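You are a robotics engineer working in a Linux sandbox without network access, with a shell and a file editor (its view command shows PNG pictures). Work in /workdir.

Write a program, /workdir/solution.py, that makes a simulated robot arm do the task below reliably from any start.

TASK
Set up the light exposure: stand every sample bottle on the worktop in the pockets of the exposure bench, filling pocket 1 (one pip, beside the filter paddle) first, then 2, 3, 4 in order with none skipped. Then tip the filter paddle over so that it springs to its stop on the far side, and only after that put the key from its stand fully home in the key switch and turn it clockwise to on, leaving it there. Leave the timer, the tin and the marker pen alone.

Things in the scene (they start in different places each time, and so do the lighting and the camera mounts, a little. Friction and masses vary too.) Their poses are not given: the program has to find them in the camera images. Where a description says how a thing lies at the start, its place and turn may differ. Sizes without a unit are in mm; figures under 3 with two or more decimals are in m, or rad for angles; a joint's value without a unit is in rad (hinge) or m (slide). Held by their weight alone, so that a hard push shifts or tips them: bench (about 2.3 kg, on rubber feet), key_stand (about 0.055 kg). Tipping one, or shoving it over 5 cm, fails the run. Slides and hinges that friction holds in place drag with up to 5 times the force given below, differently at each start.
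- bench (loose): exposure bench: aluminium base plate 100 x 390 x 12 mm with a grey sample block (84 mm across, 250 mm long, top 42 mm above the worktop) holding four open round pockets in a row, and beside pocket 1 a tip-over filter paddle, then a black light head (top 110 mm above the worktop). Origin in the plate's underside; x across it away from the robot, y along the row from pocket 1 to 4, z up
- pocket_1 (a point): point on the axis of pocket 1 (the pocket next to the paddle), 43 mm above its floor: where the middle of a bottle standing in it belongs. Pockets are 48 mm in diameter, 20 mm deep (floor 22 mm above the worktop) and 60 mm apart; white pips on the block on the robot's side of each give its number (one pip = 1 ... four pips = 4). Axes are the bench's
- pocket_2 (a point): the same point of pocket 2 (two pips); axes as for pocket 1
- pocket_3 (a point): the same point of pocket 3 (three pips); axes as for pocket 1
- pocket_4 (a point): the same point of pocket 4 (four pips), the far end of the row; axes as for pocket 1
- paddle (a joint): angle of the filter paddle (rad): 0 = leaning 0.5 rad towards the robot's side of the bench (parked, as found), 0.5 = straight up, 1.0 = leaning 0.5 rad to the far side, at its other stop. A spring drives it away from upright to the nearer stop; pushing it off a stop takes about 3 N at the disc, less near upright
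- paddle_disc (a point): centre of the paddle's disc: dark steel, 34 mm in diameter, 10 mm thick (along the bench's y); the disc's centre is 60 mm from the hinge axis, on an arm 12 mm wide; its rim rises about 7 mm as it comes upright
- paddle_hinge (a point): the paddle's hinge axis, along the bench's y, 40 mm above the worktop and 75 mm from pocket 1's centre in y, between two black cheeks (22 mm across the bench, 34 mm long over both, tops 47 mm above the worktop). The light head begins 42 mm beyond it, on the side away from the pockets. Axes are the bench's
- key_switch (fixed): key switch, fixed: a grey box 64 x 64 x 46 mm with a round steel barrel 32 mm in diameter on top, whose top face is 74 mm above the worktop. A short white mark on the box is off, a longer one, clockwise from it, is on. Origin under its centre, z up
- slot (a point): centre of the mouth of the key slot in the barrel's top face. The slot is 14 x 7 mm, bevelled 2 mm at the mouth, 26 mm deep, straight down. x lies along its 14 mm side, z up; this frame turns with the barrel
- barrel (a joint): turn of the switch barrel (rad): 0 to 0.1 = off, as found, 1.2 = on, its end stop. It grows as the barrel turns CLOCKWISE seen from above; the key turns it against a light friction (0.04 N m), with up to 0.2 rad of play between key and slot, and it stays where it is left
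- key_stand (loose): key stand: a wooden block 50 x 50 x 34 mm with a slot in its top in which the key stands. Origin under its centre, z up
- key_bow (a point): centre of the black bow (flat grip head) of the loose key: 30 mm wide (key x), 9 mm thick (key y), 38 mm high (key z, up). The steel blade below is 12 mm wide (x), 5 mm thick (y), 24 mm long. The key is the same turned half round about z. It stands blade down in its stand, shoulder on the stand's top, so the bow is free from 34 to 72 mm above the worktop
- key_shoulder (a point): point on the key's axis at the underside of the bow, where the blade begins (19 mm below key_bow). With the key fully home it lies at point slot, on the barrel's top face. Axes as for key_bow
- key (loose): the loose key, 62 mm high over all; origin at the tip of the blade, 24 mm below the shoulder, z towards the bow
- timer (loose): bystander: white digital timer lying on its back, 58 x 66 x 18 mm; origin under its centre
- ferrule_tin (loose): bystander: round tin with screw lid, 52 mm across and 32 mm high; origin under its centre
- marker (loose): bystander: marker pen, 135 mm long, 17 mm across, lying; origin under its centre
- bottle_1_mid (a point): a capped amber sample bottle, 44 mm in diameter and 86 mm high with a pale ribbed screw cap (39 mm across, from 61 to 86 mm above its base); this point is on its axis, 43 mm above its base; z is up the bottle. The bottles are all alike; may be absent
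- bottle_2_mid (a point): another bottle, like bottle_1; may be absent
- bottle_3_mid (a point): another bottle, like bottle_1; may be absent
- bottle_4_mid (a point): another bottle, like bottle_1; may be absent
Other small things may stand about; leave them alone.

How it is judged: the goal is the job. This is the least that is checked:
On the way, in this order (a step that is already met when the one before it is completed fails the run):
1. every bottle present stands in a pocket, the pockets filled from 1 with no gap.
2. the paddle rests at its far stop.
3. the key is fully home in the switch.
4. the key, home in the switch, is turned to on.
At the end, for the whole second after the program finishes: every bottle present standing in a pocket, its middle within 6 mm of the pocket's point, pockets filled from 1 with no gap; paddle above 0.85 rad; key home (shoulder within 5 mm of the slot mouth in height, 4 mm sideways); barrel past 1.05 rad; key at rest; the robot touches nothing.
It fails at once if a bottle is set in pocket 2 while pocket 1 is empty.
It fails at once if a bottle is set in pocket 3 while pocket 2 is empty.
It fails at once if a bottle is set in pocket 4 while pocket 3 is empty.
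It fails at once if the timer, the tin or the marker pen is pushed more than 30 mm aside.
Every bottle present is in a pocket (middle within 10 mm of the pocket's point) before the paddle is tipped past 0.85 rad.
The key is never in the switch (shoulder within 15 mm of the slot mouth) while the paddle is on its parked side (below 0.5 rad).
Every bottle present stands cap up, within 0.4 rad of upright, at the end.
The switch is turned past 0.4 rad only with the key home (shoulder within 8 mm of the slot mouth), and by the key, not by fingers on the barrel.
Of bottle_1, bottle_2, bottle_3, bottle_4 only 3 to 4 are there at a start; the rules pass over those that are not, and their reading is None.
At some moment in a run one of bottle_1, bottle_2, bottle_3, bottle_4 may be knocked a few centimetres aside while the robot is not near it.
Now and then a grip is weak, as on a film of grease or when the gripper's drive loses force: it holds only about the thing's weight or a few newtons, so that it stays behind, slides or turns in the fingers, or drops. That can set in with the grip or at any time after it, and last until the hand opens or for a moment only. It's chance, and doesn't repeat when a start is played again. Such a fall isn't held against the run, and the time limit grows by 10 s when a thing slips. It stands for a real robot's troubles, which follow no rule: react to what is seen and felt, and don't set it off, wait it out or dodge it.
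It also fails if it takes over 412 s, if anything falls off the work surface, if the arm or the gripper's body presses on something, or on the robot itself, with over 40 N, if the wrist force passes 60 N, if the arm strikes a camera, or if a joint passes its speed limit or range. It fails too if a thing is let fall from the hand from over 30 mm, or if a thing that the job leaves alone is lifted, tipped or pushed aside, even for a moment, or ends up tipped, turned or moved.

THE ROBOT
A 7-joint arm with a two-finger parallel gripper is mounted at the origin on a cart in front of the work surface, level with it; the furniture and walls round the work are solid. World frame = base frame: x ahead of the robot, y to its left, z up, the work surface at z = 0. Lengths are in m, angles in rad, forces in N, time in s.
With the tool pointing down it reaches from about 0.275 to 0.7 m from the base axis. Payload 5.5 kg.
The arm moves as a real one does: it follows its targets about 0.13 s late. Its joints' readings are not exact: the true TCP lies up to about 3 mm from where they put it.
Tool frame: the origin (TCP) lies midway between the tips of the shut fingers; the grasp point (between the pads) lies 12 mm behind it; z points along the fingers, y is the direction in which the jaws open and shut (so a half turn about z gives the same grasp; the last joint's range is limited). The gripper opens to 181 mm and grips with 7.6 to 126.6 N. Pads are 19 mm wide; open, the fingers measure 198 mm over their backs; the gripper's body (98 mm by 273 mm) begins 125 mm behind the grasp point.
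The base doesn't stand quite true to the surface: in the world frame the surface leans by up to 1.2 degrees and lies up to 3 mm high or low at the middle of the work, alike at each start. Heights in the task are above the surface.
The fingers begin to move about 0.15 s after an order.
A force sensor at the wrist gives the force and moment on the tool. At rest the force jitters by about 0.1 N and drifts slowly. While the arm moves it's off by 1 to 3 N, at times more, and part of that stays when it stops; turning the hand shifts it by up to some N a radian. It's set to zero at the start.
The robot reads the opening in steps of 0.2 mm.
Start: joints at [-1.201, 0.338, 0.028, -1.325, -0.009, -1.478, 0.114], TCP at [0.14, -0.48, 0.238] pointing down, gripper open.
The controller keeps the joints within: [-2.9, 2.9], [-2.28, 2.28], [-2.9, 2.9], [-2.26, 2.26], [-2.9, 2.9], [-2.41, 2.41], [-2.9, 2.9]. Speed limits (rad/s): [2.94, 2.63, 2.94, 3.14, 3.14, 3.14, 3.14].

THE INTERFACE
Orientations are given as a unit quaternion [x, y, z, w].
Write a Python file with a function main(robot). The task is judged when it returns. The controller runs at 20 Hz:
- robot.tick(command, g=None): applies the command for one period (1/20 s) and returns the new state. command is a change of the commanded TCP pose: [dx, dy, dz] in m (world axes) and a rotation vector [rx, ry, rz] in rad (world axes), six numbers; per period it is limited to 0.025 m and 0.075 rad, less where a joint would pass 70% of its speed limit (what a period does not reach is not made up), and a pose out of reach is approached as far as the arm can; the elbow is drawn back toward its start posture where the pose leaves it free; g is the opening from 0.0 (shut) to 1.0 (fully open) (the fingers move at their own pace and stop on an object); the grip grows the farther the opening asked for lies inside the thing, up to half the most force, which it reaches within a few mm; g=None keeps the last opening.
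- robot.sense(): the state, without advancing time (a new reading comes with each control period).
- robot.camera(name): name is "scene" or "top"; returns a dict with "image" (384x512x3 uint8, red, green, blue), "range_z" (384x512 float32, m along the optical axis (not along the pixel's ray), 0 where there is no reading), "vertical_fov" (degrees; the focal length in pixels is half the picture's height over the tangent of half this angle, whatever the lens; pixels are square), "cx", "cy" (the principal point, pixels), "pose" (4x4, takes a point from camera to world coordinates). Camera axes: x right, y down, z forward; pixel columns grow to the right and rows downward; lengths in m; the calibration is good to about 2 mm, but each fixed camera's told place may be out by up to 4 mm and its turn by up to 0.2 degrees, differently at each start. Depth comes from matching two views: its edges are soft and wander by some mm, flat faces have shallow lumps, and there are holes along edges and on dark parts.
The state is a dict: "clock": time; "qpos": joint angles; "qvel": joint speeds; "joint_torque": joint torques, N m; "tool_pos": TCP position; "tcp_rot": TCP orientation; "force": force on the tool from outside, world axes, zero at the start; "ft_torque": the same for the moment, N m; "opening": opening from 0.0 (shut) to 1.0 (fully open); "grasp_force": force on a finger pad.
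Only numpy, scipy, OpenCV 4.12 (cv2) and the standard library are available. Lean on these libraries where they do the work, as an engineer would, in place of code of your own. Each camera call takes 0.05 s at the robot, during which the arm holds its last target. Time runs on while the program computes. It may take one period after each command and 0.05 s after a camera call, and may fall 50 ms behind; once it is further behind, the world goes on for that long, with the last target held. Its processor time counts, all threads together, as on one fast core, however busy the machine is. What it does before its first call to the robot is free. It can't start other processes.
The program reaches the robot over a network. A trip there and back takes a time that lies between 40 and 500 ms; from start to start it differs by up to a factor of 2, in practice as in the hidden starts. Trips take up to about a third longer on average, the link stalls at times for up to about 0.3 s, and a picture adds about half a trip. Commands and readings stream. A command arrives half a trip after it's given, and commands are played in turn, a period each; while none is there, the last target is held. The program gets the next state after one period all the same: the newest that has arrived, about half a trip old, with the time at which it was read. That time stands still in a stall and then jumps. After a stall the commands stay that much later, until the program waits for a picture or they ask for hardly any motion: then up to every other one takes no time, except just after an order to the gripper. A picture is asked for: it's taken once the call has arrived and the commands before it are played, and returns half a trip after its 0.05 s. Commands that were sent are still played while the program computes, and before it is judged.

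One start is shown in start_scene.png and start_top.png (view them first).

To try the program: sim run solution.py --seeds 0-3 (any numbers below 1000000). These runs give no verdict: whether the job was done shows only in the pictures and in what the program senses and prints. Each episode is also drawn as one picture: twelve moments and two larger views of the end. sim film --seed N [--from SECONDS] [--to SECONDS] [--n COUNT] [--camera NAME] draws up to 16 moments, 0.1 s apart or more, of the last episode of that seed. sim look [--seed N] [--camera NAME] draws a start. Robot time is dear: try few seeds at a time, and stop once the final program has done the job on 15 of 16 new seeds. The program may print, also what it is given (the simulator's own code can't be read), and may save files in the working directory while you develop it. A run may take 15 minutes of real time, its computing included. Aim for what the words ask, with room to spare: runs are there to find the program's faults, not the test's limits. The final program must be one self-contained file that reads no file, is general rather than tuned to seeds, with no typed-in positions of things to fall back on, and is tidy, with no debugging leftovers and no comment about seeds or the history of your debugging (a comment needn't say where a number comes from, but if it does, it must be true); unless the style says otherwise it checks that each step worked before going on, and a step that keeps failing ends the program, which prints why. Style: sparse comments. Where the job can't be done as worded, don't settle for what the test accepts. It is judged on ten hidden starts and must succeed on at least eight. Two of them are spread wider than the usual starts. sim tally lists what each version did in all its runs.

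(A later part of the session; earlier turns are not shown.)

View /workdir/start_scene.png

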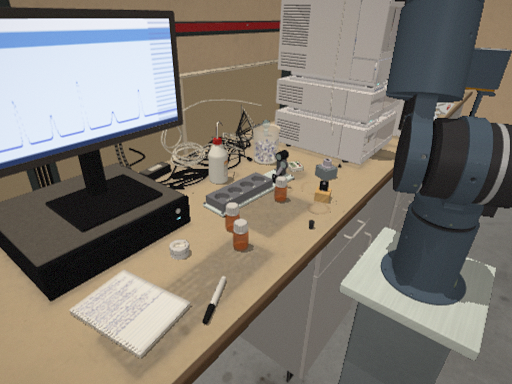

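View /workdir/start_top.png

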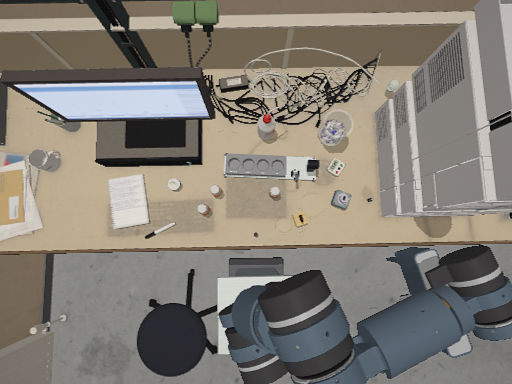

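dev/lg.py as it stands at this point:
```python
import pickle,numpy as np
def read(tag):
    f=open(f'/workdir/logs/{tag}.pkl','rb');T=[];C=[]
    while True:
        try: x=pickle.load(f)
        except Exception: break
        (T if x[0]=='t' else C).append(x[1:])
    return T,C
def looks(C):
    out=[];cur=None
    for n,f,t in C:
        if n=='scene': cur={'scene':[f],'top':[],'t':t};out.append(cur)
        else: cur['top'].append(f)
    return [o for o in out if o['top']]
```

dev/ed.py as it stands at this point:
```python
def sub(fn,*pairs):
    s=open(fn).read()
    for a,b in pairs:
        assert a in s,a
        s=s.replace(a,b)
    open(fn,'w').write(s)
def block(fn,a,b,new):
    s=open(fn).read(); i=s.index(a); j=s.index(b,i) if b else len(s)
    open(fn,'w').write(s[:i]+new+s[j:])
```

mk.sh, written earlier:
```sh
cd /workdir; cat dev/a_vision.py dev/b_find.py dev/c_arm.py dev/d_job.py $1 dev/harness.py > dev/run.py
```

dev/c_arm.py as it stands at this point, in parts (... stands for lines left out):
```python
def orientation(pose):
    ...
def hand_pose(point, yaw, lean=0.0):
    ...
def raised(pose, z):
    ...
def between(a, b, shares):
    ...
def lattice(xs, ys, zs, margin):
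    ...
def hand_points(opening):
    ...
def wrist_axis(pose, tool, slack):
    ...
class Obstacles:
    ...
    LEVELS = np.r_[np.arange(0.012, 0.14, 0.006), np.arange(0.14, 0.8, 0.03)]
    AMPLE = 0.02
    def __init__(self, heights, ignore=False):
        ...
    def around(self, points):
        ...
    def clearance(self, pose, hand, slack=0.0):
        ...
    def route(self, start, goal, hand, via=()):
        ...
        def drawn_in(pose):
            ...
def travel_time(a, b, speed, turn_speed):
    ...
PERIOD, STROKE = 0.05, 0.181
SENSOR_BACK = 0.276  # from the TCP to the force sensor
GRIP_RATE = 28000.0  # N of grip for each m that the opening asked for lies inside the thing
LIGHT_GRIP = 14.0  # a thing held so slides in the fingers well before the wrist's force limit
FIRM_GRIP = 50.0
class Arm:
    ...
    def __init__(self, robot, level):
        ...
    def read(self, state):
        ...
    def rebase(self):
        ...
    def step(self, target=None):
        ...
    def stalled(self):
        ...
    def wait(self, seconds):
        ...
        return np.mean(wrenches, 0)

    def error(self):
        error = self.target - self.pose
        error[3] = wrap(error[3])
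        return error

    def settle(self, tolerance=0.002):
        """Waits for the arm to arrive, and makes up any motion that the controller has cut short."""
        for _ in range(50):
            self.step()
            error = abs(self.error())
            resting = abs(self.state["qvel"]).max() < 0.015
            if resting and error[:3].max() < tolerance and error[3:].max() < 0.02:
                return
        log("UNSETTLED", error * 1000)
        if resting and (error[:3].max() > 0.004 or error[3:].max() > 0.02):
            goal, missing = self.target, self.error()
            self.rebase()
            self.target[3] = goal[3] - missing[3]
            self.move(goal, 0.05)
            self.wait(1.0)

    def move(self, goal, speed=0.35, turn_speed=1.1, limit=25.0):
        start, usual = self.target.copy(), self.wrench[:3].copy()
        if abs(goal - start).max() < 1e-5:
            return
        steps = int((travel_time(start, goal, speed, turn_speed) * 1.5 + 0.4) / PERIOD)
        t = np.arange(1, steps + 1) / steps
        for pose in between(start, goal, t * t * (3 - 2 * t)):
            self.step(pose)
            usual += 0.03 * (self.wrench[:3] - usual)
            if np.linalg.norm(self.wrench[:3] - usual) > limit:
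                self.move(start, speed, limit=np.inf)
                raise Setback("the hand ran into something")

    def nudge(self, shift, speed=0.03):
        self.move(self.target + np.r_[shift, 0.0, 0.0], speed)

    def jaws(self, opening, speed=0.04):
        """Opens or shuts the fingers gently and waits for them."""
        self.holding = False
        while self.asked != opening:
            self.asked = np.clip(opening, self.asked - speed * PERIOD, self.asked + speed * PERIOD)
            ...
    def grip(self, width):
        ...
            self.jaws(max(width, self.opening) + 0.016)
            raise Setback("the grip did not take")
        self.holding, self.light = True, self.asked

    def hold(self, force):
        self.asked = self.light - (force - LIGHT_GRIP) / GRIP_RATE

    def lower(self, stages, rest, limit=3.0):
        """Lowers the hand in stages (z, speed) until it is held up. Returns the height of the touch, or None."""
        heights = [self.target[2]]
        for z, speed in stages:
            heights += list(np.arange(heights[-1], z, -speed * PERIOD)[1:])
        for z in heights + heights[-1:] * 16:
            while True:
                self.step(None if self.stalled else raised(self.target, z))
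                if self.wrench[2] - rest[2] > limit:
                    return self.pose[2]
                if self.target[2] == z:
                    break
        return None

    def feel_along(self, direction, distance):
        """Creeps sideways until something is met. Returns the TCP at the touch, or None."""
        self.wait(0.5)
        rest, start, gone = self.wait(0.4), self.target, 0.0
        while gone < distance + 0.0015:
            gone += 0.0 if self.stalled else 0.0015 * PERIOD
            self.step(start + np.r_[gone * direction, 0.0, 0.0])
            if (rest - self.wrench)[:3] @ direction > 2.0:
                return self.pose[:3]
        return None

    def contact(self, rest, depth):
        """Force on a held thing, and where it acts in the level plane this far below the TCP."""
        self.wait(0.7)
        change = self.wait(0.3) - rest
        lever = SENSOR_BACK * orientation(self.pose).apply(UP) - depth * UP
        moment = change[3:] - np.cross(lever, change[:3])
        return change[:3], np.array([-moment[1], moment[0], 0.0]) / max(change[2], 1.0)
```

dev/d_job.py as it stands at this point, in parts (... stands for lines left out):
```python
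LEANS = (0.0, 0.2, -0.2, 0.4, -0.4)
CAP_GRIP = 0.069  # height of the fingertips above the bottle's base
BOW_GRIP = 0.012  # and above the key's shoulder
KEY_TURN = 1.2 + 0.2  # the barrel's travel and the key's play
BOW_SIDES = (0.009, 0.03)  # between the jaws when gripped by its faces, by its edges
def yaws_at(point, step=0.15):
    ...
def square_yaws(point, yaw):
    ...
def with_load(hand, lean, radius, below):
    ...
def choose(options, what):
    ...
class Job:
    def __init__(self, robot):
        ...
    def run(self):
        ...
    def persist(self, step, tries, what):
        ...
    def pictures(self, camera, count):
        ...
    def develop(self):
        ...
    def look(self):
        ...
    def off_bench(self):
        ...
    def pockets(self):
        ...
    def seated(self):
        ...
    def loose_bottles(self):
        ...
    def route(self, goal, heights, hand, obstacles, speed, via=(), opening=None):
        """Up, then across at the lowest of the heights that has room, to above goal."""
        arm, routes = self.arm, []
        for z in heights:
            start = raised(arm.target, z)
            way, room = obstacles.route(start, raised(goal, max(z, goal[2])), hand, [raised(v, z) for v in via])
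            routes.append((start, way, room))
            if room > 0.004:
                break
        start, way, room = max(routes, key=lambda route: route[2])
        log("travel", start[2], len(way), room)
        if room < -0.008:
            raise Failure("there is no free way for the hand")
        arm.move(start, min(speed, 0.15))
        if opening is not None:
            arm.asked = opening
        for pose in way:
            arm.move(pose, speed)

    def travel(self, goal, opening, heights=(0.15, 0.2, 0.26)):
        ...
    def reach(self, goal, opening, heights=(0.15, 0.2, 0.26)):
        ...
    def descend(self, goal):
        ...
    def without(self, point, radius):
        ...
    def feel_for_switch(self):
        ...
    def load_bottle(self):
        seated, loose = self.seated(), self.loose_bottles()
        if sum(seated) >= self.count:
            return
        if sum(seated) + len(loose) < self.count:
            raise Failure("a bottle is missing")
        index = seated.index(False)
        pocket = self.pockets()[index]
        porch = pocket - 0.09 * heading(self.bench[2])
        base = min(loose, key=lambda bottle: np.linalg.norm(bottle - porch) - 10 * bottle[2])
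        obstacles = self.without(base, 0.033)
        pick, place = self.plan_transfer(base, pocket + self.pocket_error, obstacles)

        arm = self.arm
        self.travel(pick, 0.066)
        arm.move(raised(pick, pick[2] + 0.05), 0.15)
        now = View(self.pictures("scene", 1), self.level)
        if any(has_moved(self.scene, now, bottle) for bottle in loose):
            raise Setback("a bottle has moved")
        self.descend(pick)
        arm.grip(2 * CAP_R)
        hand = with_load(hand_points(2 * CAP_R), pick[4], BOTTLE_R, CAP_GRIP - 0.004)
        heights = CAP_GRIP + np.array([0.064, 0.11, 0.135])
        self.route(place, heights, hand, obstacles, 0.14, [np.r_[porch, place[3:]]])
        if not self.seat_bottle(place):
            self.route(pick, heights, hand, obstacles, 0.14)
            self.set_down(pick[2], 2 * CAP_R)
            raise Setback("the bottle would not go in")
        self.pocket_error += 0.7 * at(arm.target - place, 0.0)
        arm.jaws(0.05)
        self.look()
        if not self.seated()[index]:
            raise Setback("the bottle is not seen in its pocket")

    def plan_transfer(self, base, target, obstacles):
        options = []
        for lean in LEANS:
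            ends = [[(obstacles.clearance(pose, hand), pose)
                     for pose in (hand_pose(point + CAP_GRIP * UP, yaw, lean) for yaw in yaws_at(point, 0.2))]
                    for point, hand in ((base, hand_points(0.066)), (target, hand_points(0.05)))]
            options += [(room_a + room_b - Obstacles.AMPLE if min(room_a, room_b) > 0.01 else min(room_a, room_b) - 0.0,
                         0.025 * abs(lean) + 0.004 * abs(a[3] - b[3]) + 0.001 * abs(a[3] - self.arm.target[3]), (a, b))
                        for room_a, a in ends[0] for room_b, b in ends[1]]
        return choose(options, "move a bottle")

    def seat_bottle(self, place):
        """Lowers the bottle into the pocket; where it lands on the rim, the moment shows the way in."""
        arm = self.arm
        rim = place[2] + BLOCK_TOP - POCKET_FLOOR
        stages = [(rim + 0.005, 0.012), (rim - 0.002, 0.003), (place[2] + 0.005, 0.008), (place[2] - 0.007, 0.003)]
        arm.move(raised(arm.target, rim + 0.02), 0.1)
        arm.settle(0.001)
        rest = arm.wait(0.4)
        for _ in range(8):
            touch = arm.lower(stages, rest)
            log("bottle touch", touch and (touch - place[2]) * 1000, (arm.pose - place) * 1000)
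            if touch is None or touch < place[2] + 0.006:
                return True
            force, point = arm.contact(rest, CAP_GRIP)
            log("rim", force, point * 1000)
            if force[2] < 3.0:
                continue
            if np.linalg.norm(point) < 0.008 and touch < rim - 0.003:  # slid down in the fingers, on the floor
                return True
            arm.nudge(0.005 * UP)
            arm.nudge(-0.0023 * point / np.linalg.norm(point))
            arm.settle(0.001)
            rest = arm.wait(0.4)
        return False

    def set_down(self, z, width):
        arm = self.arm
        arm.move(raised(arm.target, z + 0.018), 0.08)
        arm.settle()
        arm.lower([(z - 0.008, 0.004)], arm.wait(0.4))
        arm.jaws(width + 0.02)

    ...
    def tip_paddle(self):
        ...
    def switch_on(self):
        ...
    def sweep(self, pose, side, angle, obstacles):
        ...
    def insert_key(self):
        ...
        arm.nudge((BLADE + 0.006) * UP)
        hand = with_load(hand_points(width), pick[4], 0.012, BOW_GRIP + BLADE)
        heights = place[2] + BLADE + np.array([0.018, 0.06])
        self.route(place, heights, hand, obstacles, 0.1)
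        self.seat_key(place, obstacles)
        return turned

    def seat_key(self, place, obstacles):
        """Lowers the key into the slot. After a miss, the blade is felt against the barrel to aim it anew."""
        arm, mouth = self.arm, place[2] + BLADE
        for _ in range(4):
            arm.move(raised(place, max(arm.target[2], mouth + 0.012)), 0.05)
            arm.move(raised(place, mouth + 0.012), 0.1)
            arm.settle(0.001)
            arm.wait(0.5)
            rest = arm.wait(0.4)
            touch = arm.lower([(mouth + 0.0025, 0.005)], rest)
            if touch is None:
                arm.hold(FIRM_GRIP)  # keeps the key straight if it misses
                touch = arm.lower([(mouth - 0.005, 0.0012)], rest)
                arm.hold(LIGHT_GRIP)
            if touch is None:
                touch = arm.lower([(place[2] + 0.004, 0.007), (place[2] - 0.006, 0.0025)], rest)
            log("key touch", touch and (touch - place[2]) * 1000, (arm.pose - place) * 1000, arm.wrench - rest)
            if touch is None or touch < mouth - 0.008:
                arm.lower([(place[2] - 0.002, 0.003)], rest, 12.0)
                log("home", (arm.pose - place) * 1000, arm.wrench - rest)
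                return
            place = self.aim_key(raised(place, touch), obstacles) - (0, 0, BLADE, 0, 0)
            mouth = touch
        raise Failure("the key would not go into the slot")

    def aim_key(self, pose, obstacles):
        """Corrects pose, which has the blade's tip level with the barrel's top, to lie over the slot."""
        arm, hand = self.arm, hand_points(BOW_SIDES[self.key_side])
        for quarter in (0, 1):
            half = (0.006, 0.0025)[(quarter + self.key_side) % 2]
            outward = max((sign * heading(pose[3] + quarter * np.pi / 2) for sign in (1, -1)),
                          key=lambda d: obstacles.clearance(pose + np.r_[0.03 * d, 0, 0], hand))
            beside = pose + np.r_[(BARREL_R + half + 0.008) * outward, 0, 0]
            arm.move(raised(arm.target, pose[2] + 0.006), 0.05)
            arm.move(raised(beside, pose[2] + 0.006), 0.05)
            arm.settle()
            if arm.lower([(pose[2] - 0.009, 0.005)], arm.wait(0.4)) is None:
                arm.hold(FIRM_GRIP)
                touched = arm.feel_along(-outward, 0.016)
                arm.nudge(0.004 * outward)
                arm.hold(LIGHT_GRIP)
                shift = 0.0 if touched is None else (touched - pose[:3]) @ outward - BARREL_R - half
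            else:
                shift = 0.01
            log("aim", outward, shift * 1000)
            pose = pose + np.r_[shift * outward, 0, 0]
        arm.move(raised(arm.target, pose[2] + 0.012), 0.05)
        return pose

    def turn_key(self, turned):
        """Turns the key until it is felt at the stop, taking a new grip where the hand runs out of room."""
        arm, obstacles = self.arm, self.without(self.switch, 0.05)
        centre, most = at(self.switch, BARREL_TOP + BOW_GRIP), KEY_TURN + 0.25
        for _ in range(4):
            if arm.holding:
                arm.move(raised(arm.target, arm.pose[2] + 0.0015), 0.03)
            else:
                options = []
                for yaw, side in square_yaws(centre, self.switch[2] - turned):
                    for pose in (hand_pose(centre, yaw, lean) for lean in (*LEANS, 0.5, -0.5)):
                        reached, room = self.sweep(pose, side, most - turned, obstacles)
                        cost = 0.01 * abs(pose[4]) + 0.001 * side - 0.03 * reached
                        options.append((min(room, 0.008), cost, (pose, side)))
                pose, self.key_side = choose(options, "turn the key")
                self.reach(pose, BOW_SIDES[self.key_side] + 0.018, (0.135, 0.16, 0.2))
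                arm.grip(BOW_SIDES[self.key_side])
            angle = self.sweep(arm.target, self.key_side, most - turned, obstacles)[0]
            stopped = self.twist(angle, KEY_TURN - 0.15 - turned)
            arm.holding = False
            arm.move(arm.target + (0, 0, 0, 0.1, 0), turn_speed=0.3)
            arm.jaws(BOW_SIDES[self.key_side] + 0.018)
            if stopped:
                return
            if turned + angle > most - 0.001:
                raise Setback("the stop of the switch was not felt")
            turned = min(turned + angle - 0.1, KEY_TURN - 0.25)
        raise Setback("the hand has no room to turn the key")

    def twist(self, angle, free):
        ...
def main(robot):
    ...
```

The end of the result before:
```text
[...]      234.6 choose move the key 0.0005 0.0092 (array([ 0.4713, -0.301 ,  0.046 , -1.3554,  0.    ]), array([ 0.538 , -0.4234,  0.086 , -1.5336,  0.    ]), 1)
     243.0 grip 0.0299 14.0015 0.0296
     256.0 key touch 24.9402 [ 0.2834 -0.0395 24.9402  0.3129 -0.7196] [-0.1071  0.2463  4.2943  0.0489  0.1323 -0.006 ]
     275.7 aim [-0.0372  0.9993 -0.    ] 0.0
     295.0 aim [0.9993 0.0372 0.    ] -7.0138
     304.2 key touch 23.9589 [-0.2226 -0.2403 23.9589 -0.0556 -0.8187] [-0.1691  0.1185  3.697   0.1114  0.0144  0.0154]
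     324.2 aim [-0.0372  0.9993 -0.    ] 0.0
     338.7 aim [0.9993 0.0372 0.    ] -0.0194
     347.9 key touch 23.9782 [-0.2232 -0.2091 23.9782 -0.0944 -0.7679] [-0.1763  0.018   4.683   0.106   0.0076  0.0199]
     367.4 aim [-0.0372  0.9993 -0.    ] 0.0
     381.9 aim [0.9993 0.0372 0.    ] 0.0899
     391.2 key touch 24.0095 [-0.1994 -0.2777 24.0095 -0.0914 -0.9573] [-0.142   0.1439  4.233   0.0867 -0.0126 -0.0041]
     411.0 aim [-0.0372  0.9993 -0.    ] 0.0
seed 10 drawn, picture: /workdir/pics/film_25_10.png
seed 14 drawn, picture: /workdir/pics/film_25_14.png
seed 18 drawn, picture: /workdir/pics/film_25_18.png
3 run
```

```bash
cd /workdir/dev; cat >> lg.py <<'E'
from scipy.spatial.transform import Rotation as R
np.set_printoptions(suppress=True,linewidth=220,precision=2)
def show(tag,a,b,n=3):
    T,C=read(tag); g=lambda k:np.array([t[2][k] for t in T]); c=np.cumsum([t[0][:3] for t in T],0)+T[0][2]['tool_pos']; t=g('clock'); m=(t>a)&(t<b)
    print(np.c_[t,c*1e3,g('tool_pos')*1e3,g('force'),g('grasp_force'),g('opening')*181,np.array([x[1] for x in T])*181][m][::n])
E
python3 -c "
from lg import *
show('b9e98a',135,145,4);show('568a7d',241,277,12)"
```

```text
[[135.02 659.24  20.59 110.73 659.18  20.26 113.17   1.65  -1.79  -0.85  13.17  38.27  38.  ]
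 [135.24 659.24  20.59 110.13 659.24  20.26 112.65   1.53  -1.88  -0.83  13.17  38.27  38.  ]
 [135.43 659.24  20.6  109.53 659.28  20.27 112.23   1.59  -2.13  -1.07  13.17  38.27  38.  ]
 [135.64 659.24  20.6  108.93 659.36  20.27 111.8    1.3   -2.2    0.23  13.17  38.27  38.  ]
 [135.83 659.23  20.61 108.63 659.55  20.21 111.56  -0.1   -2.15   6.34  13.16  38.27  38.  ]
 [136.04 659.23  20.61 108.63 659.82  20.15 111.36  -1.97  -2.14  13.69  13.16  38.27  38.  ]
 [136.25 659.23  20.61 108.63 660.02  20.15 111.18  -4.66  -1.82  21.86  13.15  38.27  38.  ]
 [136.44 659.23  20.61 108.63 660.24  20.05 111.01  -5.67  -2.58  27.    13.22  38.27  38.  ]
 [136.64 659.23  20.61 108.63 660.32  19.91 110.88  -6.63  -2.43  30.29  13.27  38.27  38.  ]
 [136.82 659.23  20.61 108.63 660.35  19.82 110.83  -6.64  -2.79  30.85  13.29  38.27  38.  ]
 [137.04 659.24  20.59 109.75 660.28  19.75 110.71  -6.28  -2.93  30.22  13.34  38.27  38.  ]
 [137.22 659.25  20.57 111.98 660.27  19.83 110.67  -6.16  -3.19  30.73  13.33  38.27  38.  ]
 [137.45 659.25  20.56 113.54 660.23  19.89 110.59  -6.41  -3.58  30.25  13.32  38.27  38.  ]
 [137.64 658.81  20.33 113.63 660.33  19.85 110.57  -6.82  -2.56  30.12  13.36  38.27  38.  ]
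 [137.82 657.65  19.73 113.62 659.5   19.71 110.35  -4.67  -3.14  25.17  13.35  38.27  38.  ]
 [138.04 657.21  19.5  113.62 658.56  19.57 110.12  -2.37  -3.49  19.22  13.37  38.27  38.  ]
 [138.22 657.21  19.5  113.62 658.55  19.42 110.11  -2.96  -2.33  19.4   13.33  38.27  38.  ]
 [138.44 657.21  19.5  113.62 658.6   19.19 110.3   -1.23  -0.65  10.38  13.35  38.27  38.  ]
 [138.61 657.21  19.5  113.62 658.03  19.   110.13  -0.8   -1.3   11.16  13.35  38.27  38.  ]
 [138.84 657.21  19.5  113.62 657.99  18.93 110.11  -0.7   -0.9   11.51  13.35  38.27  38.  ]
 [139.04 657.21  19.5  113.62 657.94  18.84 110.07  -0.7   -0.92  11.62  13.36  38.27  38.  ]
 [139.24 657.21  19.5  113.62 657.89  18.79 110.04  -1.11  -0.57  11.86  13.36  38.27  38.  ]
 [139.43 657.21  19.5  113.62 657.86  18.75 110.02  -1.23  -0.42  12.07  13.36  38.27  38.  ]
 [139.64 657.21  19.5  113.62 657.82  18.66 109.98  -1.12  -0.26  12.06  13.37  38.27  38.  ]
 [139.83 657.21  19.5  113.62 657.87  18.89 109.95  -1.14  -2.18  13.88  13.37  38.27  38.  ]
 [140.03 657.21  19.5  113.62 657.88  18.85 109.95  -1.31  -2.03  14.08  13.37  38.27  38.  ]
 [140.24 657.21  19.5  113.62 657.89  18.87 109.95  -1.46  -2.13  14.41  13.37  38.27  38.  ]
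 [140.43 657.21  19.5  113.62 657.9   18.87 109.94  -1.44  -2.2   14.66  13.37  38.27  38.  ]
 [140.64 657.21  19.5  113.62 657.91  18.89 109.94  -1.58  -2.14  14.93  13.37  38.27  38.  ]
 [140.84 657.21  19.5  113.62 657.92  18.89 109.94  -1.5   -2.48  15.08  13.38  38.27  38.  ]
 [141.02 657.21  19.5  113.32 657.96  18.92 110.05  -0.34  -2.02  10.29  13.38  38.27  38.  ]
 [141.24 657.21  19.51 112.72 658.    18.99 110.14   0.38  -2.45   8.65  13.37  38.27  38.  ]
 [141.43 657.2   19.52 112.12 658.01  19.   110.14   0.32  -2.42   8.83  13.37  38.27  38.  ]
 [141.64 657.2   19.52 111.52 657.59  18.95 109.85  -0.89  -3.17  15.14  13.4   38.27  38.  ]
 [141.84 657.2   19.53 110.92 657.12  18.92 109.52  -1.91  -4.    17.52  13.45  38.27  38.  ]
 [142.03 657.2   19.53 110.62 656.66  18.88 109.18  -3.17  -4.24  19.67  13.53  38.27  38.  ]
 [142.24 657.2   19.53 110.62 656.87  18.89 109.03  -5.16  -4.25  25.27  13.5   38.27  38.  ]
 [142.43 657.2   19.53 110.62 656.88  18.89 108.82  -5.68  -4.51  25.94  13.53  38.27  38.  ]
 [142.59 657.2   19.53 110.62 656.88  18.89 108.7   -6.7   -3.86  28.24  13.56  38.27  38.  ]
 [142.83 657.2   19.53 110.62 656.89  18.89 108.7   -6.66  -3.94  28.35  13.55  38.27  38.  ]
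 [143.03 657.2   19.53 110.62 656.89  18.89 108.7   -6.64  -3.73  28.37  13.55  38.27  38.  ]
 [143.23 657.2   19.52 111.75 656.89  18.89 108.7   -6.65  -3.98  28.3   13.55  38.27  38.  ]
 [143.43 657.21  19.5  113.97 656.89  18.89 108.7   -6.78  -3.96  28.23  13.55  38.27  38.  ]
 [143.64 657.22  19.48 115.54 656.89  18.9  108.7   -6.91  -3.93  28.58  13.55  38.27  38.  ]
 [143.82 656.73  19.38 115.62 656.9   18.91 108.75  -5.64  -3.78  24.74  13.56  38.27  38.  ]
 [144.02 655.45  19.11 115.63 656.3   18.78 109.15   0.99  -2.77   6.31  13.58  38.27  38.  ]
 [144.24 655.03  19.02 115.63 654.29  19.27 109.69   1.18  -2.11  -1.55  13.53  38.27  38.  ]
 [144.44 656.09  19.24 115.63 655.09  19.24 113.7    1.61  -2.04  -1.41  13.53  38.27  38.  ]
 [144.64 657.16  19.47 115.62 655.94  19.24 116.38   1.54  -1.94  -1.23  13.53  38.27  38.  ]
 [144.82 657.23  19.44 119.61 656.03  19.25 116.69   1.61  -1.97  -1.2   13.53  38.27  38.  ]]
[[ 241.02  471.54 -301.48   42.89  471.47 -301.75   43.11    0.02    0.05    0.05    0.     39.85   29.  ]
 [ 241.61  471.54 -301.48   42.89  471.51 -301.76   43.3    -0.16   -0.01   -0.41   31.96   29.73   29.  ]
 [ 242.21  471.54 -301.48   42.89  471.46 -301.73   43.33   -0.29   -0.02   -0.25   31.97   29.73   29.58]
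 [ 242.8   471.54 -301.48   42.89  471.7  -301.87   43.32   -0.02    0.08   -0.35   14.     29.89   29.58]
 [ 243.41  471.56 -301.53   47.35  471.69 -301.86   43.35    0.      0.23   -0.41   14.     29.89   29.58]
 [ 244.01  471.62 -301.66   60.91  469.29 -300.67   49.64    0.33   -0.04   -0.57   14.     29.89   29.58]
 [ 244.57  471.67 -301.77   71.91  471.57 -301.95   64.33   -0.1    -0.34   -0.76   14.     29.89   29.58]
 [ 245.2   471.74 -301.93   87.38  471.71 -302.11   73.24   -0.11   -0.18   -0.21   14.     29.89   29.58]
 [ 245.81  471.89 -302.28  122.46  471.92 -302.42   98.85    0.4     0.02   -0.38   14.     29.89   29.58]
 [ 246.42  478.59 -312.48  124.75  472.1  -302.77  125.4    -0.12    0.2    -0.01   14.     29.89   29.58]
 [ 247.02  500.43 -348.47  124.3   483.93 -321.28  125.13   -0.1     0.36    0.03   14.     29.89   29.58]
 [ 247.62  523.72 -392.52  123.75  507.51 -361.62  124.49    0.24    0.04   -0.06   14.     29.89   29.58]
 [ 248.21  537.51 -422.21  123.4   528.67 -403.54  123.68    0.65   -0.17   -0.01   14.     29.89   29.58]
 [ 248.82  541.86 -422.23  123.38  538.59 -424.74  123.53    0.33   -0.02    0.01   14.     29.89   29.58]
 [ 249.39  542.56 -421.62  117.38  541.43 -423.57  123.8     0.32    0.08   -0.18   14.     29.89   29.58]
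 [ 250.02  542.56 -421.62  117.38  543.17 -421.5   118.05    0.64   -0.13    0.22   14.     29.89   29.58]
 [ 250.6   542.56 -421.62  117.38  543.2  -420.6   116.73    0.45   -0.08    0.23   14.     29.89   29.58]
 [ 251.22  542.56 -421.61  116.38  542.33 -421.74  116.82    0.23   -0.1    -0.13   14.     29.89   29.58]
 [ 251.82  542.55 -421.58  113.38  542.55 -421.91  116.05    0.4    -0.2     0.29   14.     29.89   29.58]
 [ 252.42  542.53 -421.55  110.38  542.6  -421.93  113.28    0.18    0.02    0.05   14.     29.89   29.58]
 [ 253.02  542.52 -421.53  108.13  542.68 -421.97  110.65    0.39   -0.1     0.19   14.     29.89   29.58]
 [ 253.52  542.52 -421.53  108.13  542.52 -422.2   109.36    0.38   -0.17    0.08   14.     29.89   29.58]
 [ 254.21  542.52 -421.52  107.53  542.48 -421.98  109.05    0.37   -0.31    0.15   53.53   29.57   28.29]
 [ 254.8   542.52 -421.51  106.81  542.5  -421.77  107.57    0.21   -0.09    0.1    54.09   29.57   28.29]
 [ 255.41  542.51 -421.51  106.09  542.36 -421.93  106.94    0.36    0.17    0.17   54.09   29.57   28.29]
 [ 256.02  542.51 -421.5   105.37  542.8  -421.55  106.32    0.15    0.2     4.29   54.11   29.57   28.29]
 [ 256.61  542.54 -421.57  112.32  542.79 -421.78  106.15    0.82    1.85    9.99   13.99   29.89   29.58]
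 [ 257.2   542.15 -407.41  112.46  541.75 -420.94  109.84    0.07   -0.08   -0.65   14.     29.89   29.58]
 [ 257.82  541.56 -395.09  112.59  542.   -402.15  113.21    0.32   -0.15    0.16   14.     29.89   29.58]
 [ 258.41  541.56 -395.09  112.59  541.65 -395.44  113.17    0.38    0.2    -0.02   14.     29.89   29.58]
 [ 259.01  541.55 -395.07  111.09  541.48 -395.56  113.19    0.41    0.06    0.06   14.     29.89   29.58]
 [ 259.61  541.54 -395.04  108.09  541.84 -395.48  111.66    0.55    0.31   -0.24   14.     29.89   29.58]
 [ 260.21  541.52 -395.01  105.09  541.55 -395.6   108.25    0.33    0.15    0.04   14.     29.89   29.58]
 [ 260.8   541.51 -394.98  102.09  541.51 -395.33  104.76    0.38    0.2     0.18   14.     29.89   29.58]
 [ 261.41  541.5  -394.95   99.09  541.63 -395.11  101.7     0.46    0.15   -0.03   14.     29.89   29.58]
 [ 262.01  541.49 -394.94   97.84  541.42 -395.34   98.7     0.27    0.16    0.81   14.     29.89   29.58]
 [ 262.61  541.49 -394.94   97.84  541.58 -395.04   98.23    0.2     0.32    0.14   14.     29.89   28.29]
 [ 263.21  541.49 -394.94   97.84  541.48 -395.15   98.25    0.31    0.47    0.     30.57   29.73   28.29]
 [ 263.81  541.52 -395.61   97.83  541.58 -394.88   98.2     0.23    0.28    0.25   29.55   29.73   28.29]
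 [ 264.39  541.55 -396.51   97.82  541.29 -394.66   97.12    0.49    0.4     0.19   29.55   29.73   28.29]
 [ 265.02  541.58 -397.41   97.81  541.49 -396.92   98.13    0.36    0.24    0.31   29.55   29.73   28.29]
 [ 265.6   541.62 -398.31   97.81  541.25 -398.32   98.29    0.12    0.25   -0.16   29.55   29.73   28.29]
 [ 266.21  541.65 -399.21   97.8   541.61 -398.88   98.24    0.35    0.25   -0.02   29.55   29.73   28.29]
 [ 266.82  541.68 -400.11   97.79  541.65 -399.78   98.23    0.05    0.38   -0.02   29.55   29.73   28.29]
 [ 267.4   541.72 -401.01   97.78  541.69 -400.65   98.22    0.05    0.31   -0.28   29.55   29.73   28.29]
 [ 268.01  541.75 -401.91   97.77  541.72 -401.56   98.2     0.55    0.17   -0.16   29.55   29.73   28.29]
 [ 268.61  541.78 -402.81   97.76  541.76 -402.46   98.2     0.26    0.2     0.16   29.55   29.73   28.29]
 [ 269.19  541.82 -403.71   97.75  541.79 -403.34   98.19    0.44    0.37   -0.16   29.55   29.73   28.29]
 [ 269.77  541.85 -404.61   97.74  541.82 -404.21   98.18    0.47    0.48   -0.29   29.55   29.73   28.29]
 [ 270.41  541.88 -405.51   97.73  541.85 -405.16   98.17    0.41    0.09   -0.02   29.55   29.73   28.29]
 [ 271.01  541.92 -406.41   97.72  541.89 -406.06   98.16    0.32    0.32    0.03   29.55   29.73   28.29]
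 [ 271.61  541.95 -407.31   97.71  541.93 -406.89   98.14    0.03    0.48    0.37   29.55   29.73   28.29]
 [ 272.21  541.98 -408.2    97.7   541.96 -407.85   98.14    0.21    0.61    0.41   29.55   29.73   28.29]
 [ 272.82  542.02 -409.1    97.7   541.99 -408.77   98.13    0.41    0.62    0.31   29.55   29.73   28.29]
 [ 273.41  542.05 -410.     97.69  542.02 -409.66   98.13    0.34    0.18    0.49   29.55   29.73   28.29]
 [ 274.01  542.08 -410.9    97.68  542.05 -410.56   98.11    0.45    0.53    0.49   29.55   29.73   28.29]
 [ 274.61  542.12 -411.8    97.67  542.09 -411.44   98.11    0.31    0.42    0.13   29.55   29.73   28.29]
 [ 275.18  542.12 -411.85   97.67  542.12 -412.29   98.09    0.55    0.57    0.26   29.55   29.73   28.29]
 [ 275.81  542.   -408.49   99.06  542.13 -412.73   98.07    0.97    0.05    0.65   29.55   29.73   29.58]
 [ 276.41  542.06 -408.63  112.29  540.04 -407.82  100.33    0.19    0.79    0.19   14.06   29.89   29.58]]
```

```bash
cd /workdir; python3 - <<'E'
import sys; sys.path.insert(0,'dev')
from ed import *
block('dev/c_arm.py',"    def settle","    def move",'''    def settle(self, tolerance=0.002):
        """Waits for the arm to arrive, and makes up any motion that the controller has cut short."""
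        for _ in range(12):
            before = self.pose
            self.wait(0.15)
            error = abs(self.error())
            resting = abs(self.pose - before)[:3].max() < tolerance / 2
            if resting and error[:3].max() < tolerance and error[3:].max() < 0.02:
                return
        log("UNSETTLED", error * 1000)
        if resting and (error[:3].max() > 0.008 or error[3:].max() > 0.03):
            goal, missing = self.target, self.error()
            self.rebase()
            self.target[3] = goal[3] - missing[3]
            self.move(goal, 0.05)
            self.wait(1.0)

''')
sub('dev/c_arm.py',("""    def nudge(self, shift, speed=0.03):
        self.move(self.target + np.r_[shift, 0.0, 0.0], speed)
""","""    def nudge(self, shift, speed=0.04):
        self.move(self.target + np.r_[shift, 0.0, 0.0], speed, limit=np.inf)

    def rise(self, z, speed=0.05):
        self.move(raised(self.target, z), speed, limit=np.inf)
"""),
("""        while gone < distance + 0.0015:
            gone += 0.0 if self.stalled else 0.0015 * PERIOD
""","""        for _ in range(int(distance / (0.0015 * PERIOD)) + 30):
            gone = min(distance, gone + (0.0 if self.stalled else 0.0015 * PERIOD))
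"""),
("        self.wait(0.7)\n        change = self.wait(0.3) - rest","        self.wait(0.4)\n        change = self.wait(0.3) - rest"))
sub('dev/d_job.py',("        arm.move(start, min(speed, 0.15))","        arm.rise(start[2], min(speed, 0.15))"),
("""            if arm.holding:
                arm.move(raised(arm.target, arm.pose[2] + 0.0015), 0.03)
            else:
""","            if not arm.holding:\n"),
("arm.move(arm.target + (0, 0, 0, 0.1, 0), turn_speed=0.3)","arm.move(arm.target + (0, 0, 0, 0.1, 0), turn_speed=0.3, limit=np.inf)"),
("0.7 * at(arm.target - place, 0.0)","0.6 * at(arm.target - place, 0.0)"),("arm.jaws(0.05)","arm.jaws(0.054)"),("hand_points(0.05)","hand_points(0.054)"))
block('dev/d_job.py',"    def seat_bottle","    def set_down",'''    def seat_bottle(self, place):
        """Lowers the bottle into the pocket; where it lands on the rim, the moment shows the way in."""
        arm = self.arm
        rim = place[2] + BLOCK_TOP - POCKET_FLOOR
        for _ in range(6):
            arm.move(raised(arm.target, min(arm.target[2], rim + 0.02)), 0.1)
            arm.settle(0.001)
            rest = arm.wait(0.4)
            while True:
                touch = arm.enter(rim + 0.0005, place[2], rest)
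                log("bottle touch", touch and (touch - place[2]) * 1000, (arm.pose - place) * 1000)
                if touch is None or touch < place[2] + 0.006:
                    return True
                force, point = arm.contact(rest, CAP_GRIP)
                log("rim", force, point * 1000)
                if force[2] > 2.0:
                    break
            if np.linalg.norm(point) < 0.008 and touch < rim - 0.003:  # slid down in the fingers, on the floor
                return True
            arm.rise(touch + 0.012)
            arm.nudge(-0.0023 * point / np.linalg.norm(point))
        return False

''')
block('dev/d_job.py',"    def seat_key","    def turn_key",'''    def seat_key(self, place, obstacles):
        """Lowers the key into the slot. After a miss, the blade is felt against the barrel to aim it anew."""
        arm = self.arm
        for _ in range(3):
            mouth = place[2] + BLADE
            arm.move(raised(place, arm.target[2]), 0.05)
            arm.move(raised(place, min(arm.target[2], mouth + 0.018)), 0.1)
            arm.settle(0.001)
            rest = arm.wait(0.6)
            for _ in range(3):
                touch = arm.enter(mouth, place[2], rest)
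                log("key touch", touch and (touch - place[2]) * 1000, (arm.pose - place) * 1000, arm.wrench - rest)
                if touch is None or touch < mouth - 0.008:
                    arm.lower([(place[2] - 0.004, 0.003)], rest, 12.0)
                    log("home", (arm.pose - place) * 1000, arm.wrench - rest)
                    return
                if arm.contact(rest, 0.0)[0][2] > 2.0:
                    break
            place = self.aim_key(raised(place, touch), obstacles) - (0, 0, BLADE, 0, 0)
        raise Failure("the key would not go into the slot")

    def aim_key(self, pose, obstacles):
        """Corrects pose, which has the blade's tip level with the barrel's top, to lie over the slot.

        The blade is brought only as far as a straight key would touch, if need be from both sides,
        so that a key that is loose in the fingers is set straight and not pushed over.
        """
        arm, hand = self.arm, hand_points(BOW_SIDES[self.key_side])
        for quarter, margin in ((0, 0.009), (1, 0.005)):
            reach = BARREL_R + (0.006, 0.0025)[(quarter + self.key_side) % 2]
            across = heading(pose[3] + quarter * np.pi / 2)
            shift = 0.0
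            for outward in (across, -across):
                beside = pose + np.r_[(reach + margin) * outward, 0.0, 0.0]
                if obstacles.clearance(beside, hand) < -0.006:
                    continue
                arm.rise(pose[2] + 0.012)
                arm.move(raised(beside, arm.target[2]), 0.05)
                arm.settle()
                if arm.lower([(pose[2] - 0.009, 0.007)], arm.wait(0.3)) is not None:
                    shift = margin * outward
                    break
                arm.hold(FIRM_GRIP)
                touched = arm.feel_along(-outward, margin + 0.001)
                arm.nudge(0.005 * outward)
                arm.hold(LIGHT_GRIP)
                if touched is not None:
                    shift = ((touched - pose[:3]) @ outward - reach) * outward
                    break
            log("aim", outward, shift * 1000)
            pose = pose + np.r_[shift * np.ones(3), 0.0, 0.0]
        arm.rise(pose[2] + 0.014)
        return pose

''')
sub('dev/c_arm.py',("    def feel_along(",'''    def enter(self, mouth, floor, rest):
        """Lowers a held thing into a hole: gripped firmly and slowly at the mouth, so that a miss leaves it straight."""
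        touch = self.lower([(mouth + 0.002, 0.01)], rest)
        if touch is None:
            self.hold(FIRM_GRIP)
            touch = self.lower([(mouth - 0.003, 0.0014)], rest)
        self.hold(LIGHT_GRIP)
        return touch or self.lower([(floor + 0.004, 0.008), (floor - 0.008, 0.003)], rest)

    def feel_along('''))
sub('dev/c_arm.py',("def lower(self, stages, rest, limit=3.0):","def lower(self, stages, rest, limit=3.0, linger=14):"),("heights[-1:] * 16","heights[-1:] * linger"))
sub('dev/c_arm.py',(", linger=14",""),("* linger","* 14"))
E
sh dev/mk.sh; sim run dev/run.py --seeds 2-5 2>&1 | grep -v 'moved?\|travel\|   bottle \[\|choose move a b\|grip 0.038'
```

```text
seed 2: ran (240.29 s, 4.35 s of it while the program computed)
  peaks (forces smoothed over 0.04 s; joint_speed as a share of its limit): {'wrist_N': 28.64, 'joint_speed': 0.39}
  printed:
    LOG a74b63
       2.9 bench [ 0.6011 -0.0067  0.1616] switch [ 0.4787 -0.1629 -0.3606] slope [-0.0033  0.0113]
       3.0 choose feel the barrel 0.02 0.0026 (array([ 0.4787, -0.1629,  0.066 , -1.228 ,  0.    ]), array([ 0.4787, -0.1629,  0.066 ,  0.272 ,  0.    ]))
      31.1 offset [-2.4158 -0.9843  0.    ]
      49.0 bottle touch 20.9153 [-0.0042 -0.3108 20.9153 -0.1009 -1.207 ]
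      49.7 rim [-2.546   0.8228  9.422 ] [ 20.8331 -10.4288   0.    ]
      62.2 bottle touch 1.0981 [-2.0236  0.8083  1.0981 -0.1536 -1.0831]
      95.9 bottle touch 1.3549 [ 0.0303 -0.1548  1.3549  0.0053 -0.8107]
     130.7 bottle touch 1.6197 [ 0.0836 -0.3343  1.6197 -0.0963 -1.185 ]
     167.9 bottle touch 1.651 [ 0.0406 -0.2815  1.651  -0.7073 -0.9955]
     175.8 bench [ 0.5989 -0.0078  0.1607]
     175.8 paddle 0.0127 0.013
     175.9 choose tip the paddle 0.02 0.0018 0.1607
     194.0 paddle 1e-04 0.0822
     194.1 key in switch [ 0.0015 -0.009   2.3434] [0.9437 0.3822]
     194.3 stand [ 0.5312 -0.3077 -0.2969]
     194.4 choose move the key 0.01 0.0001 (array([ 0.5312, -0.3077,  0.046 , -0.2969,  0.    ]), array([ 0.4763, -0.1639,  0.086 , -0.4106,  0.    ]), 0)
     203.6 grip 0.009 10.9744 0.0087
     221.5 key touch -0.8998 [ 0.0269 -0.3268 -0.8998 -0.0724 -1.0693] [-0.9839  0.7873  5.5316  0.1509  0.1157 -0.0191]
     221.7 home [ 0.1101 -0.3911 -0.9778  0.0051 -1.2655] [-3.6669  2.5834 13.7785  0.7329  0.9279 -0.0064]
     231.4 twist 1.6 1.2 0 
     [[-0.    0.07  0.19  0.32  0.45  0.57  0.7   0.82  0.95  1.07  1.14  1.18  1.22  1.26  1.3   1.34  1.38  1.42  1.46  1.5 ]
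     [ 0.01  0.08  0.15  0.12  0.07  0.06  0.02  0.02  0.01  0.01 -0.    0.02  0.03  0.03  0.02  0.01  0.01  0.14  0.26  0.35]
     [10.93 10.95 13.15 13.54 13.5  13.18 13.19 13.17 13.05 12.92 12.87 12.29 12.85 12.46 12.3  12.24 13.19 15.58 20.42 23.43]
     [-3.09  5.96  6.08  3.36  1.56  0.67  3.08  3.49  3.2   2.55  2.98 -3.16 -7.21 -4.57 -2.26 -1.31 -0.04  0.44  0.79  1.64]
     [ 4.66  1.02  3.46  5.53  6.73  7.26  6.46  6.66  7.15  8.07  5.42  3.29  3.66  2.05  1.26  0.49 -0.15  0.02  0.1  -1.44]
     [22.28 20.65 27.43 28.09 27.66 27.09 24.88 24.28 24.06 25.35 26.06 26.3  21.1  18.03 15.9  14.31 13.31 13.33 12.07 11.2 ]]
     238.8 key in switch [-0.0002 -0.0002  1.9183] [0.2193 0.0973]
    Done: bottles in, paddle over, key on.
seed 3: ran (255.81 s, 4.08 s of it while the program computed)
  peaks (forces smoothed over 0.04 s; joint_speed as a share of its limit): {'wrist_N': 33.08, 'joint_speed': 0.31}
  printed:
    LOG dafe7e
       3.4 bench [ 0.6343  0.0087 -0.1448] switch [ 0.5119 -0.2984 -0.2887] slope [-0.0042  0.0046]
       3.5 choose feel the barrel 0.02 0.0026 (array([ 0.5119, -0.2984,  0.066 , -1.2777,  0.    ]), array([ 0.5119, -0.2984,  0.066 , -2.7777,  0.    ]))
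      29.0 offset [0.2902 4.2548 0.    ]
    putting a bottle in its pocket, try 1: a bottle has moved
      32.9 setback
      64.2 bottle touch 1.2535 [ 0.0242 -0.3096  1.2535  0.2282 -1.0358]
      92.4 bottle touch 20.6447 [ 0.1044 -0.3543 20.6447 -0.3583 -0.9241]
      93.2 rim [-1.897  -1.3631 11.0277] [16.6208 25.1151  0.    ]
     106.0 bottle touch 0.8951 [-1.1063 -2.1123  0.8951  0.5436 -0.9703]
     142.3 bottle touch 0.4533 [ 0.05   -0.2752  0.4533 -0.6276 -0.9843]
     179.3 bottle touch 0.383 [ 0.0721 -0.2191  0.383  -0.08   -0.8329]
     188.4 bench [ 0.6346  0.0128 -0.1451]
     188.4 paddle 0.0774 0.0195
     188.4 choose tip the paddle 0.02 0.0017 -0.1451
     206.9 paddle 0.0071 0.0679
     207.0 key in switch [ 0.0085 -0.0092  0.9357] [0.9798 0.8641]
     207.2 stand [ 0.526  -0.4225  0.0334]
     207.3 choose move the key 0.01 0.0014 (array([ 0.526 , -0.4225,  0.046 ,  1.6042,  0.    ]), array([ 0.5122, -0.2941,  0.086 ,  1.2321,  0.    ]), 1)
     218.0 grip 0.0299 13.9283 0.0296
     235.4 key touch 0.4816 [ 0.0253 -0.3339  0.4816  0.1785 -0.9624] [-0.762   0.4387  6.1591  0.2056  0.1276 -0.0008]
     235.6 home [ 0.0463 -0.3969  0.4128  0.1463 -0.8058] [-1.9587  2.2531 12.3652  0.6155  0.507   0.0073]
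     245.6 twist 1.6 1.2 0 
     [[-0.    0.01  0.13  0.24  0.38  0.5   0.63  0.75  0.88  0.99  1.11  1.15  1.19  1.23  1.27  1.31  1.35  1.39  1.43  1.47  1.51]
     [ 0.    0.03  0.09  0.12  0.09  0.06  0.02  0.    0.    0.01  0.01  0.02 -0.   -0.    0.04  0.04  0.03  0.02  0.13  0.27  0.35]
     [13.87 14.03 14.87 14.84 15.03 15.16 15.36 15.45 15.45 15.45 15.46 15.73 16.02 16.01 16.12 16.14 16.15 16.22 16.41 16.9  17.47]
     [-3.14 -2.34  6.02  3.53  0.79 -1.55 -2.03 -1.47 -1.61 -0.95 -1.11 -5.37 -5.82 -2.44 -0.91  0.19  1.02  1.31  1.68  1.37  1.24]
     [ 1.79  0.93 -3.83 -1.2   1.02  2.66  3.53  3.7   4.78  5.57  6.68  1.64  3.17  0.73 -0.71 -1.14 -1.52 -1.74 -2.04 -1.91 -1.71]
     [13.68 25.98 29.03 30.53 31.52 32.13 31.28 30.84 31.35 31.33 32.29 31.94 29.3  24.93 24.07 23.05 22.17 22.36 22.18 21.96 22.02]]
     254.3 key in switch [-0.0005  0.0018  1.9098] [0.1734 0.0948]
    Done: bottles in, paddle over, key on.
seed 4: ran (204.13 s, 3.93 s of it while the program computed)
  peaks (forces smoothed over 0.04 s; joint_speed as a share of its limit): {'wrist_N': 39.53, 'joint_speed': 0.4}
  printed:
    LOG fa0747
       3.5 bench [0.5665 0.1044 0.357 ] switch [ 0.5325 -0.2276 -0.2563] slope [-0.006   0.0082]
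       3.5 choose feel the barrel 0.02 0.0026 (array([ 0.5325, -0.2276,  0.066 , -1.3039,  0.    ]), array([ 0.5325, -0.2276,  0.066 ,  0.1961,  0.    ]))
      29.2 offset [ 6.4382 -0.2881  0.    ]
      54.2 bottle touch 0.7855 [ 0.0331 -0.3053  0.7855 -0.2824 -1.0335]
      90.6 bottle touch 0.9497 [ 0.028  -0.291   0.9497 -0.2559 -1.0139]
     126.0 bottle touch 1.2861 [ 0.0535 -0.3216  1.2861 -0.2077 -1.1195]
     134.7 bench [0.5731 0.104  0.3576]
     134.7 paddle 0.0804 0.0149
     134.7 choose tip the paddle 0.02 0.0011 0.3576
     153.8 paddle 0.0062 0.0826
     153.9 key in switch [ 0.0081 -0.0064  1.1185] [1.023  0.9844]
     154.1 stand [ 0.5726 -0.3797 -0.0711]
     154.2 choose move the key 0.01 0.0012 (array([ 0.5726, -0.3797,  0.046 ,  1.4997,  0.    ]), array([ 0.539 , -0.2279,  0.086 ,  1.2645,  0.    ]), 1)
     164.1 grip 0.0299 15.959 0.0296
     177.4 key touch 21.7473 [ 0.1604 -0.2385 21.7473  0.2061 -0.8849] [ 0.107   1.054   3.0082  0.458  -0.0854 -0.0136]
     183.9 key touch -0.0736 [ 0.0453 -0.2895 -0.0736 -0.2668 -1.0338] [ 0.7664  2.5835  5.3185  0.8727 -0.1989 -0.0109]
     184.1 home [ 0.0872 -0.3503 -0.1922 -0.2831 -0.8822] [-0.7874  4.3012 12.8072  1.317   0.2699 -0.0098]
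     194.8 twist 1.6 1.2 5 
     [[ 0.    0.06  0.18  0.31  0.42  0.55  0.68  0.81  0.93  1.05  1.13  1.17  1.21  1.25  1.29  1.33  1.37  1.41  1.45  1.49  1.53  1.57]
     [ 0.01  0.13  0.13  0.13  0.11  0.02  0.    0.    0.   -0.   -0.   -0.   -0.   -0.01  0.05  0.04  0.02  0.05  0.07  0.16  0.28  0.37]
     [15.19 16.6  17.03 17.19 17.21 17.41 17.41 17.41 17.41 17.53 17.65 18.11 18.83 18.63 18.73 18.67 18.78 18.72 18.85 19.06 19.68 19.88]
     [ 2.25 11.45 11.58 10.09  6.27  5.09  4.23  3.65  3.48  2.83  3.29 -2.37 -3.58  1.18  2.95  4.07  4.37  5.53  6.4   7.32  6.06  6.62]
     [ 7.36  2.57  1.43  1.38  3.59  3.68  4.03  4.53  4.87  5.25  4.72  1.37  1.95 -0.32 -1.19 -2.01 -2.07 -2.82 -3.15 -3.34 -3.36 -2.64]
     [23.06 35.14 37.53 35.   38.6  36.65 38.18 38.68 39.03 38.66 34.31 35.53 35.49 30.96 29.46 29.48 28.8  28.   26.63 26.06 26.89 26.22]]
     202.7 key in switch [-0.0007  0.0035  1.8195] [0.1368 0.1031]
    Done: bottles in, paddle over, key on.
seed 5: stopped at 97.67 s: the program stopped with an error, or used up its computing time (97.67 s, 2.16 s of it while the program computed)
  peaks (forces smoothed over 0.04 s; joint_speed as a share of its limit): {'wrist_N': 28.16, 'joint_speed': 0.3}
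  printed:
    Traceback (most recent call last):
      File "/workdir/dev/run.py", line 1111, in main
        _main(_Rec(robot))
        ~~~~~^^^^^^^^^^^^^
      File "/workdir/dev/run.py", line 1082, in main
        Job(robot).run()
        ~~~~~~~~~~~~~~^^
      File "/workdir/dev/run.py", line 707, in run
        self.persist(self.load_bottle, 4, "putting a bottle in its pocket")
        ~~~~~~~~~~~~^^^^^^^^^^^^^^^^^^^^^^^^^^^^^^^^^^^^^^^^^^^^^^^^^^^^^^^
      File "/workdir/dev/run.py", line 714, in persist
        return step()
      File "/workdir/dev/run.py", line 828, in load_bottle
        seated, loose = self.seated(), self.loose_bottles()
                                       ~~~~~~~~~~~~~~~~~~^^
      File "/workdir/dev/run.py", line 756, in loose_bottles
        return find_upright_bottles(self.top, self.heights, allowed)
      File "/workdir/dev/run.py", line 314, in find_upright_bottles
        cap = blobs == blobs[16, 16]
                       ~~~~~^^^^^^^^
    IndexError: index 16 is out of bounds for axis 0 with size 0
    LOG 2208d7
       3.3 bench [0.5949 0.0696 0.3132] switch [ 0.5424 -0.3815 -0.3948] slope [-0.004   0.0081]
       3.4 choose feel the barrel 0.02 0.0087 (array([ 0.5424, -0.3815,  0.066 , -1.063 ,  0.    ]), array([ 0.5424, -0.3815,  0.066 , -2.113 ,  0.    ]))
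      29.7 offset [ 3.1932 -0.681   0.    ]
      56.2 bottle touch 1.1427 [ 0.0515 -0.4384  1.1427 -0.8732 -1.0326]
      89.6 bottle touch 1.0004 [ 0.0725 -0.2533  1.0004 -0.1066 -0.9921]
seed 2 drawn, picture: /workdir/pics/film_29_2.png
seed 3 drawn, picture: /workdir/pics/film_29_3.png
seed 4 drawn, picture: /workdir/pics/film_29_4.png
seed 5 drawn, picture: /workdir/pics/film_29_5.png
4 run
```

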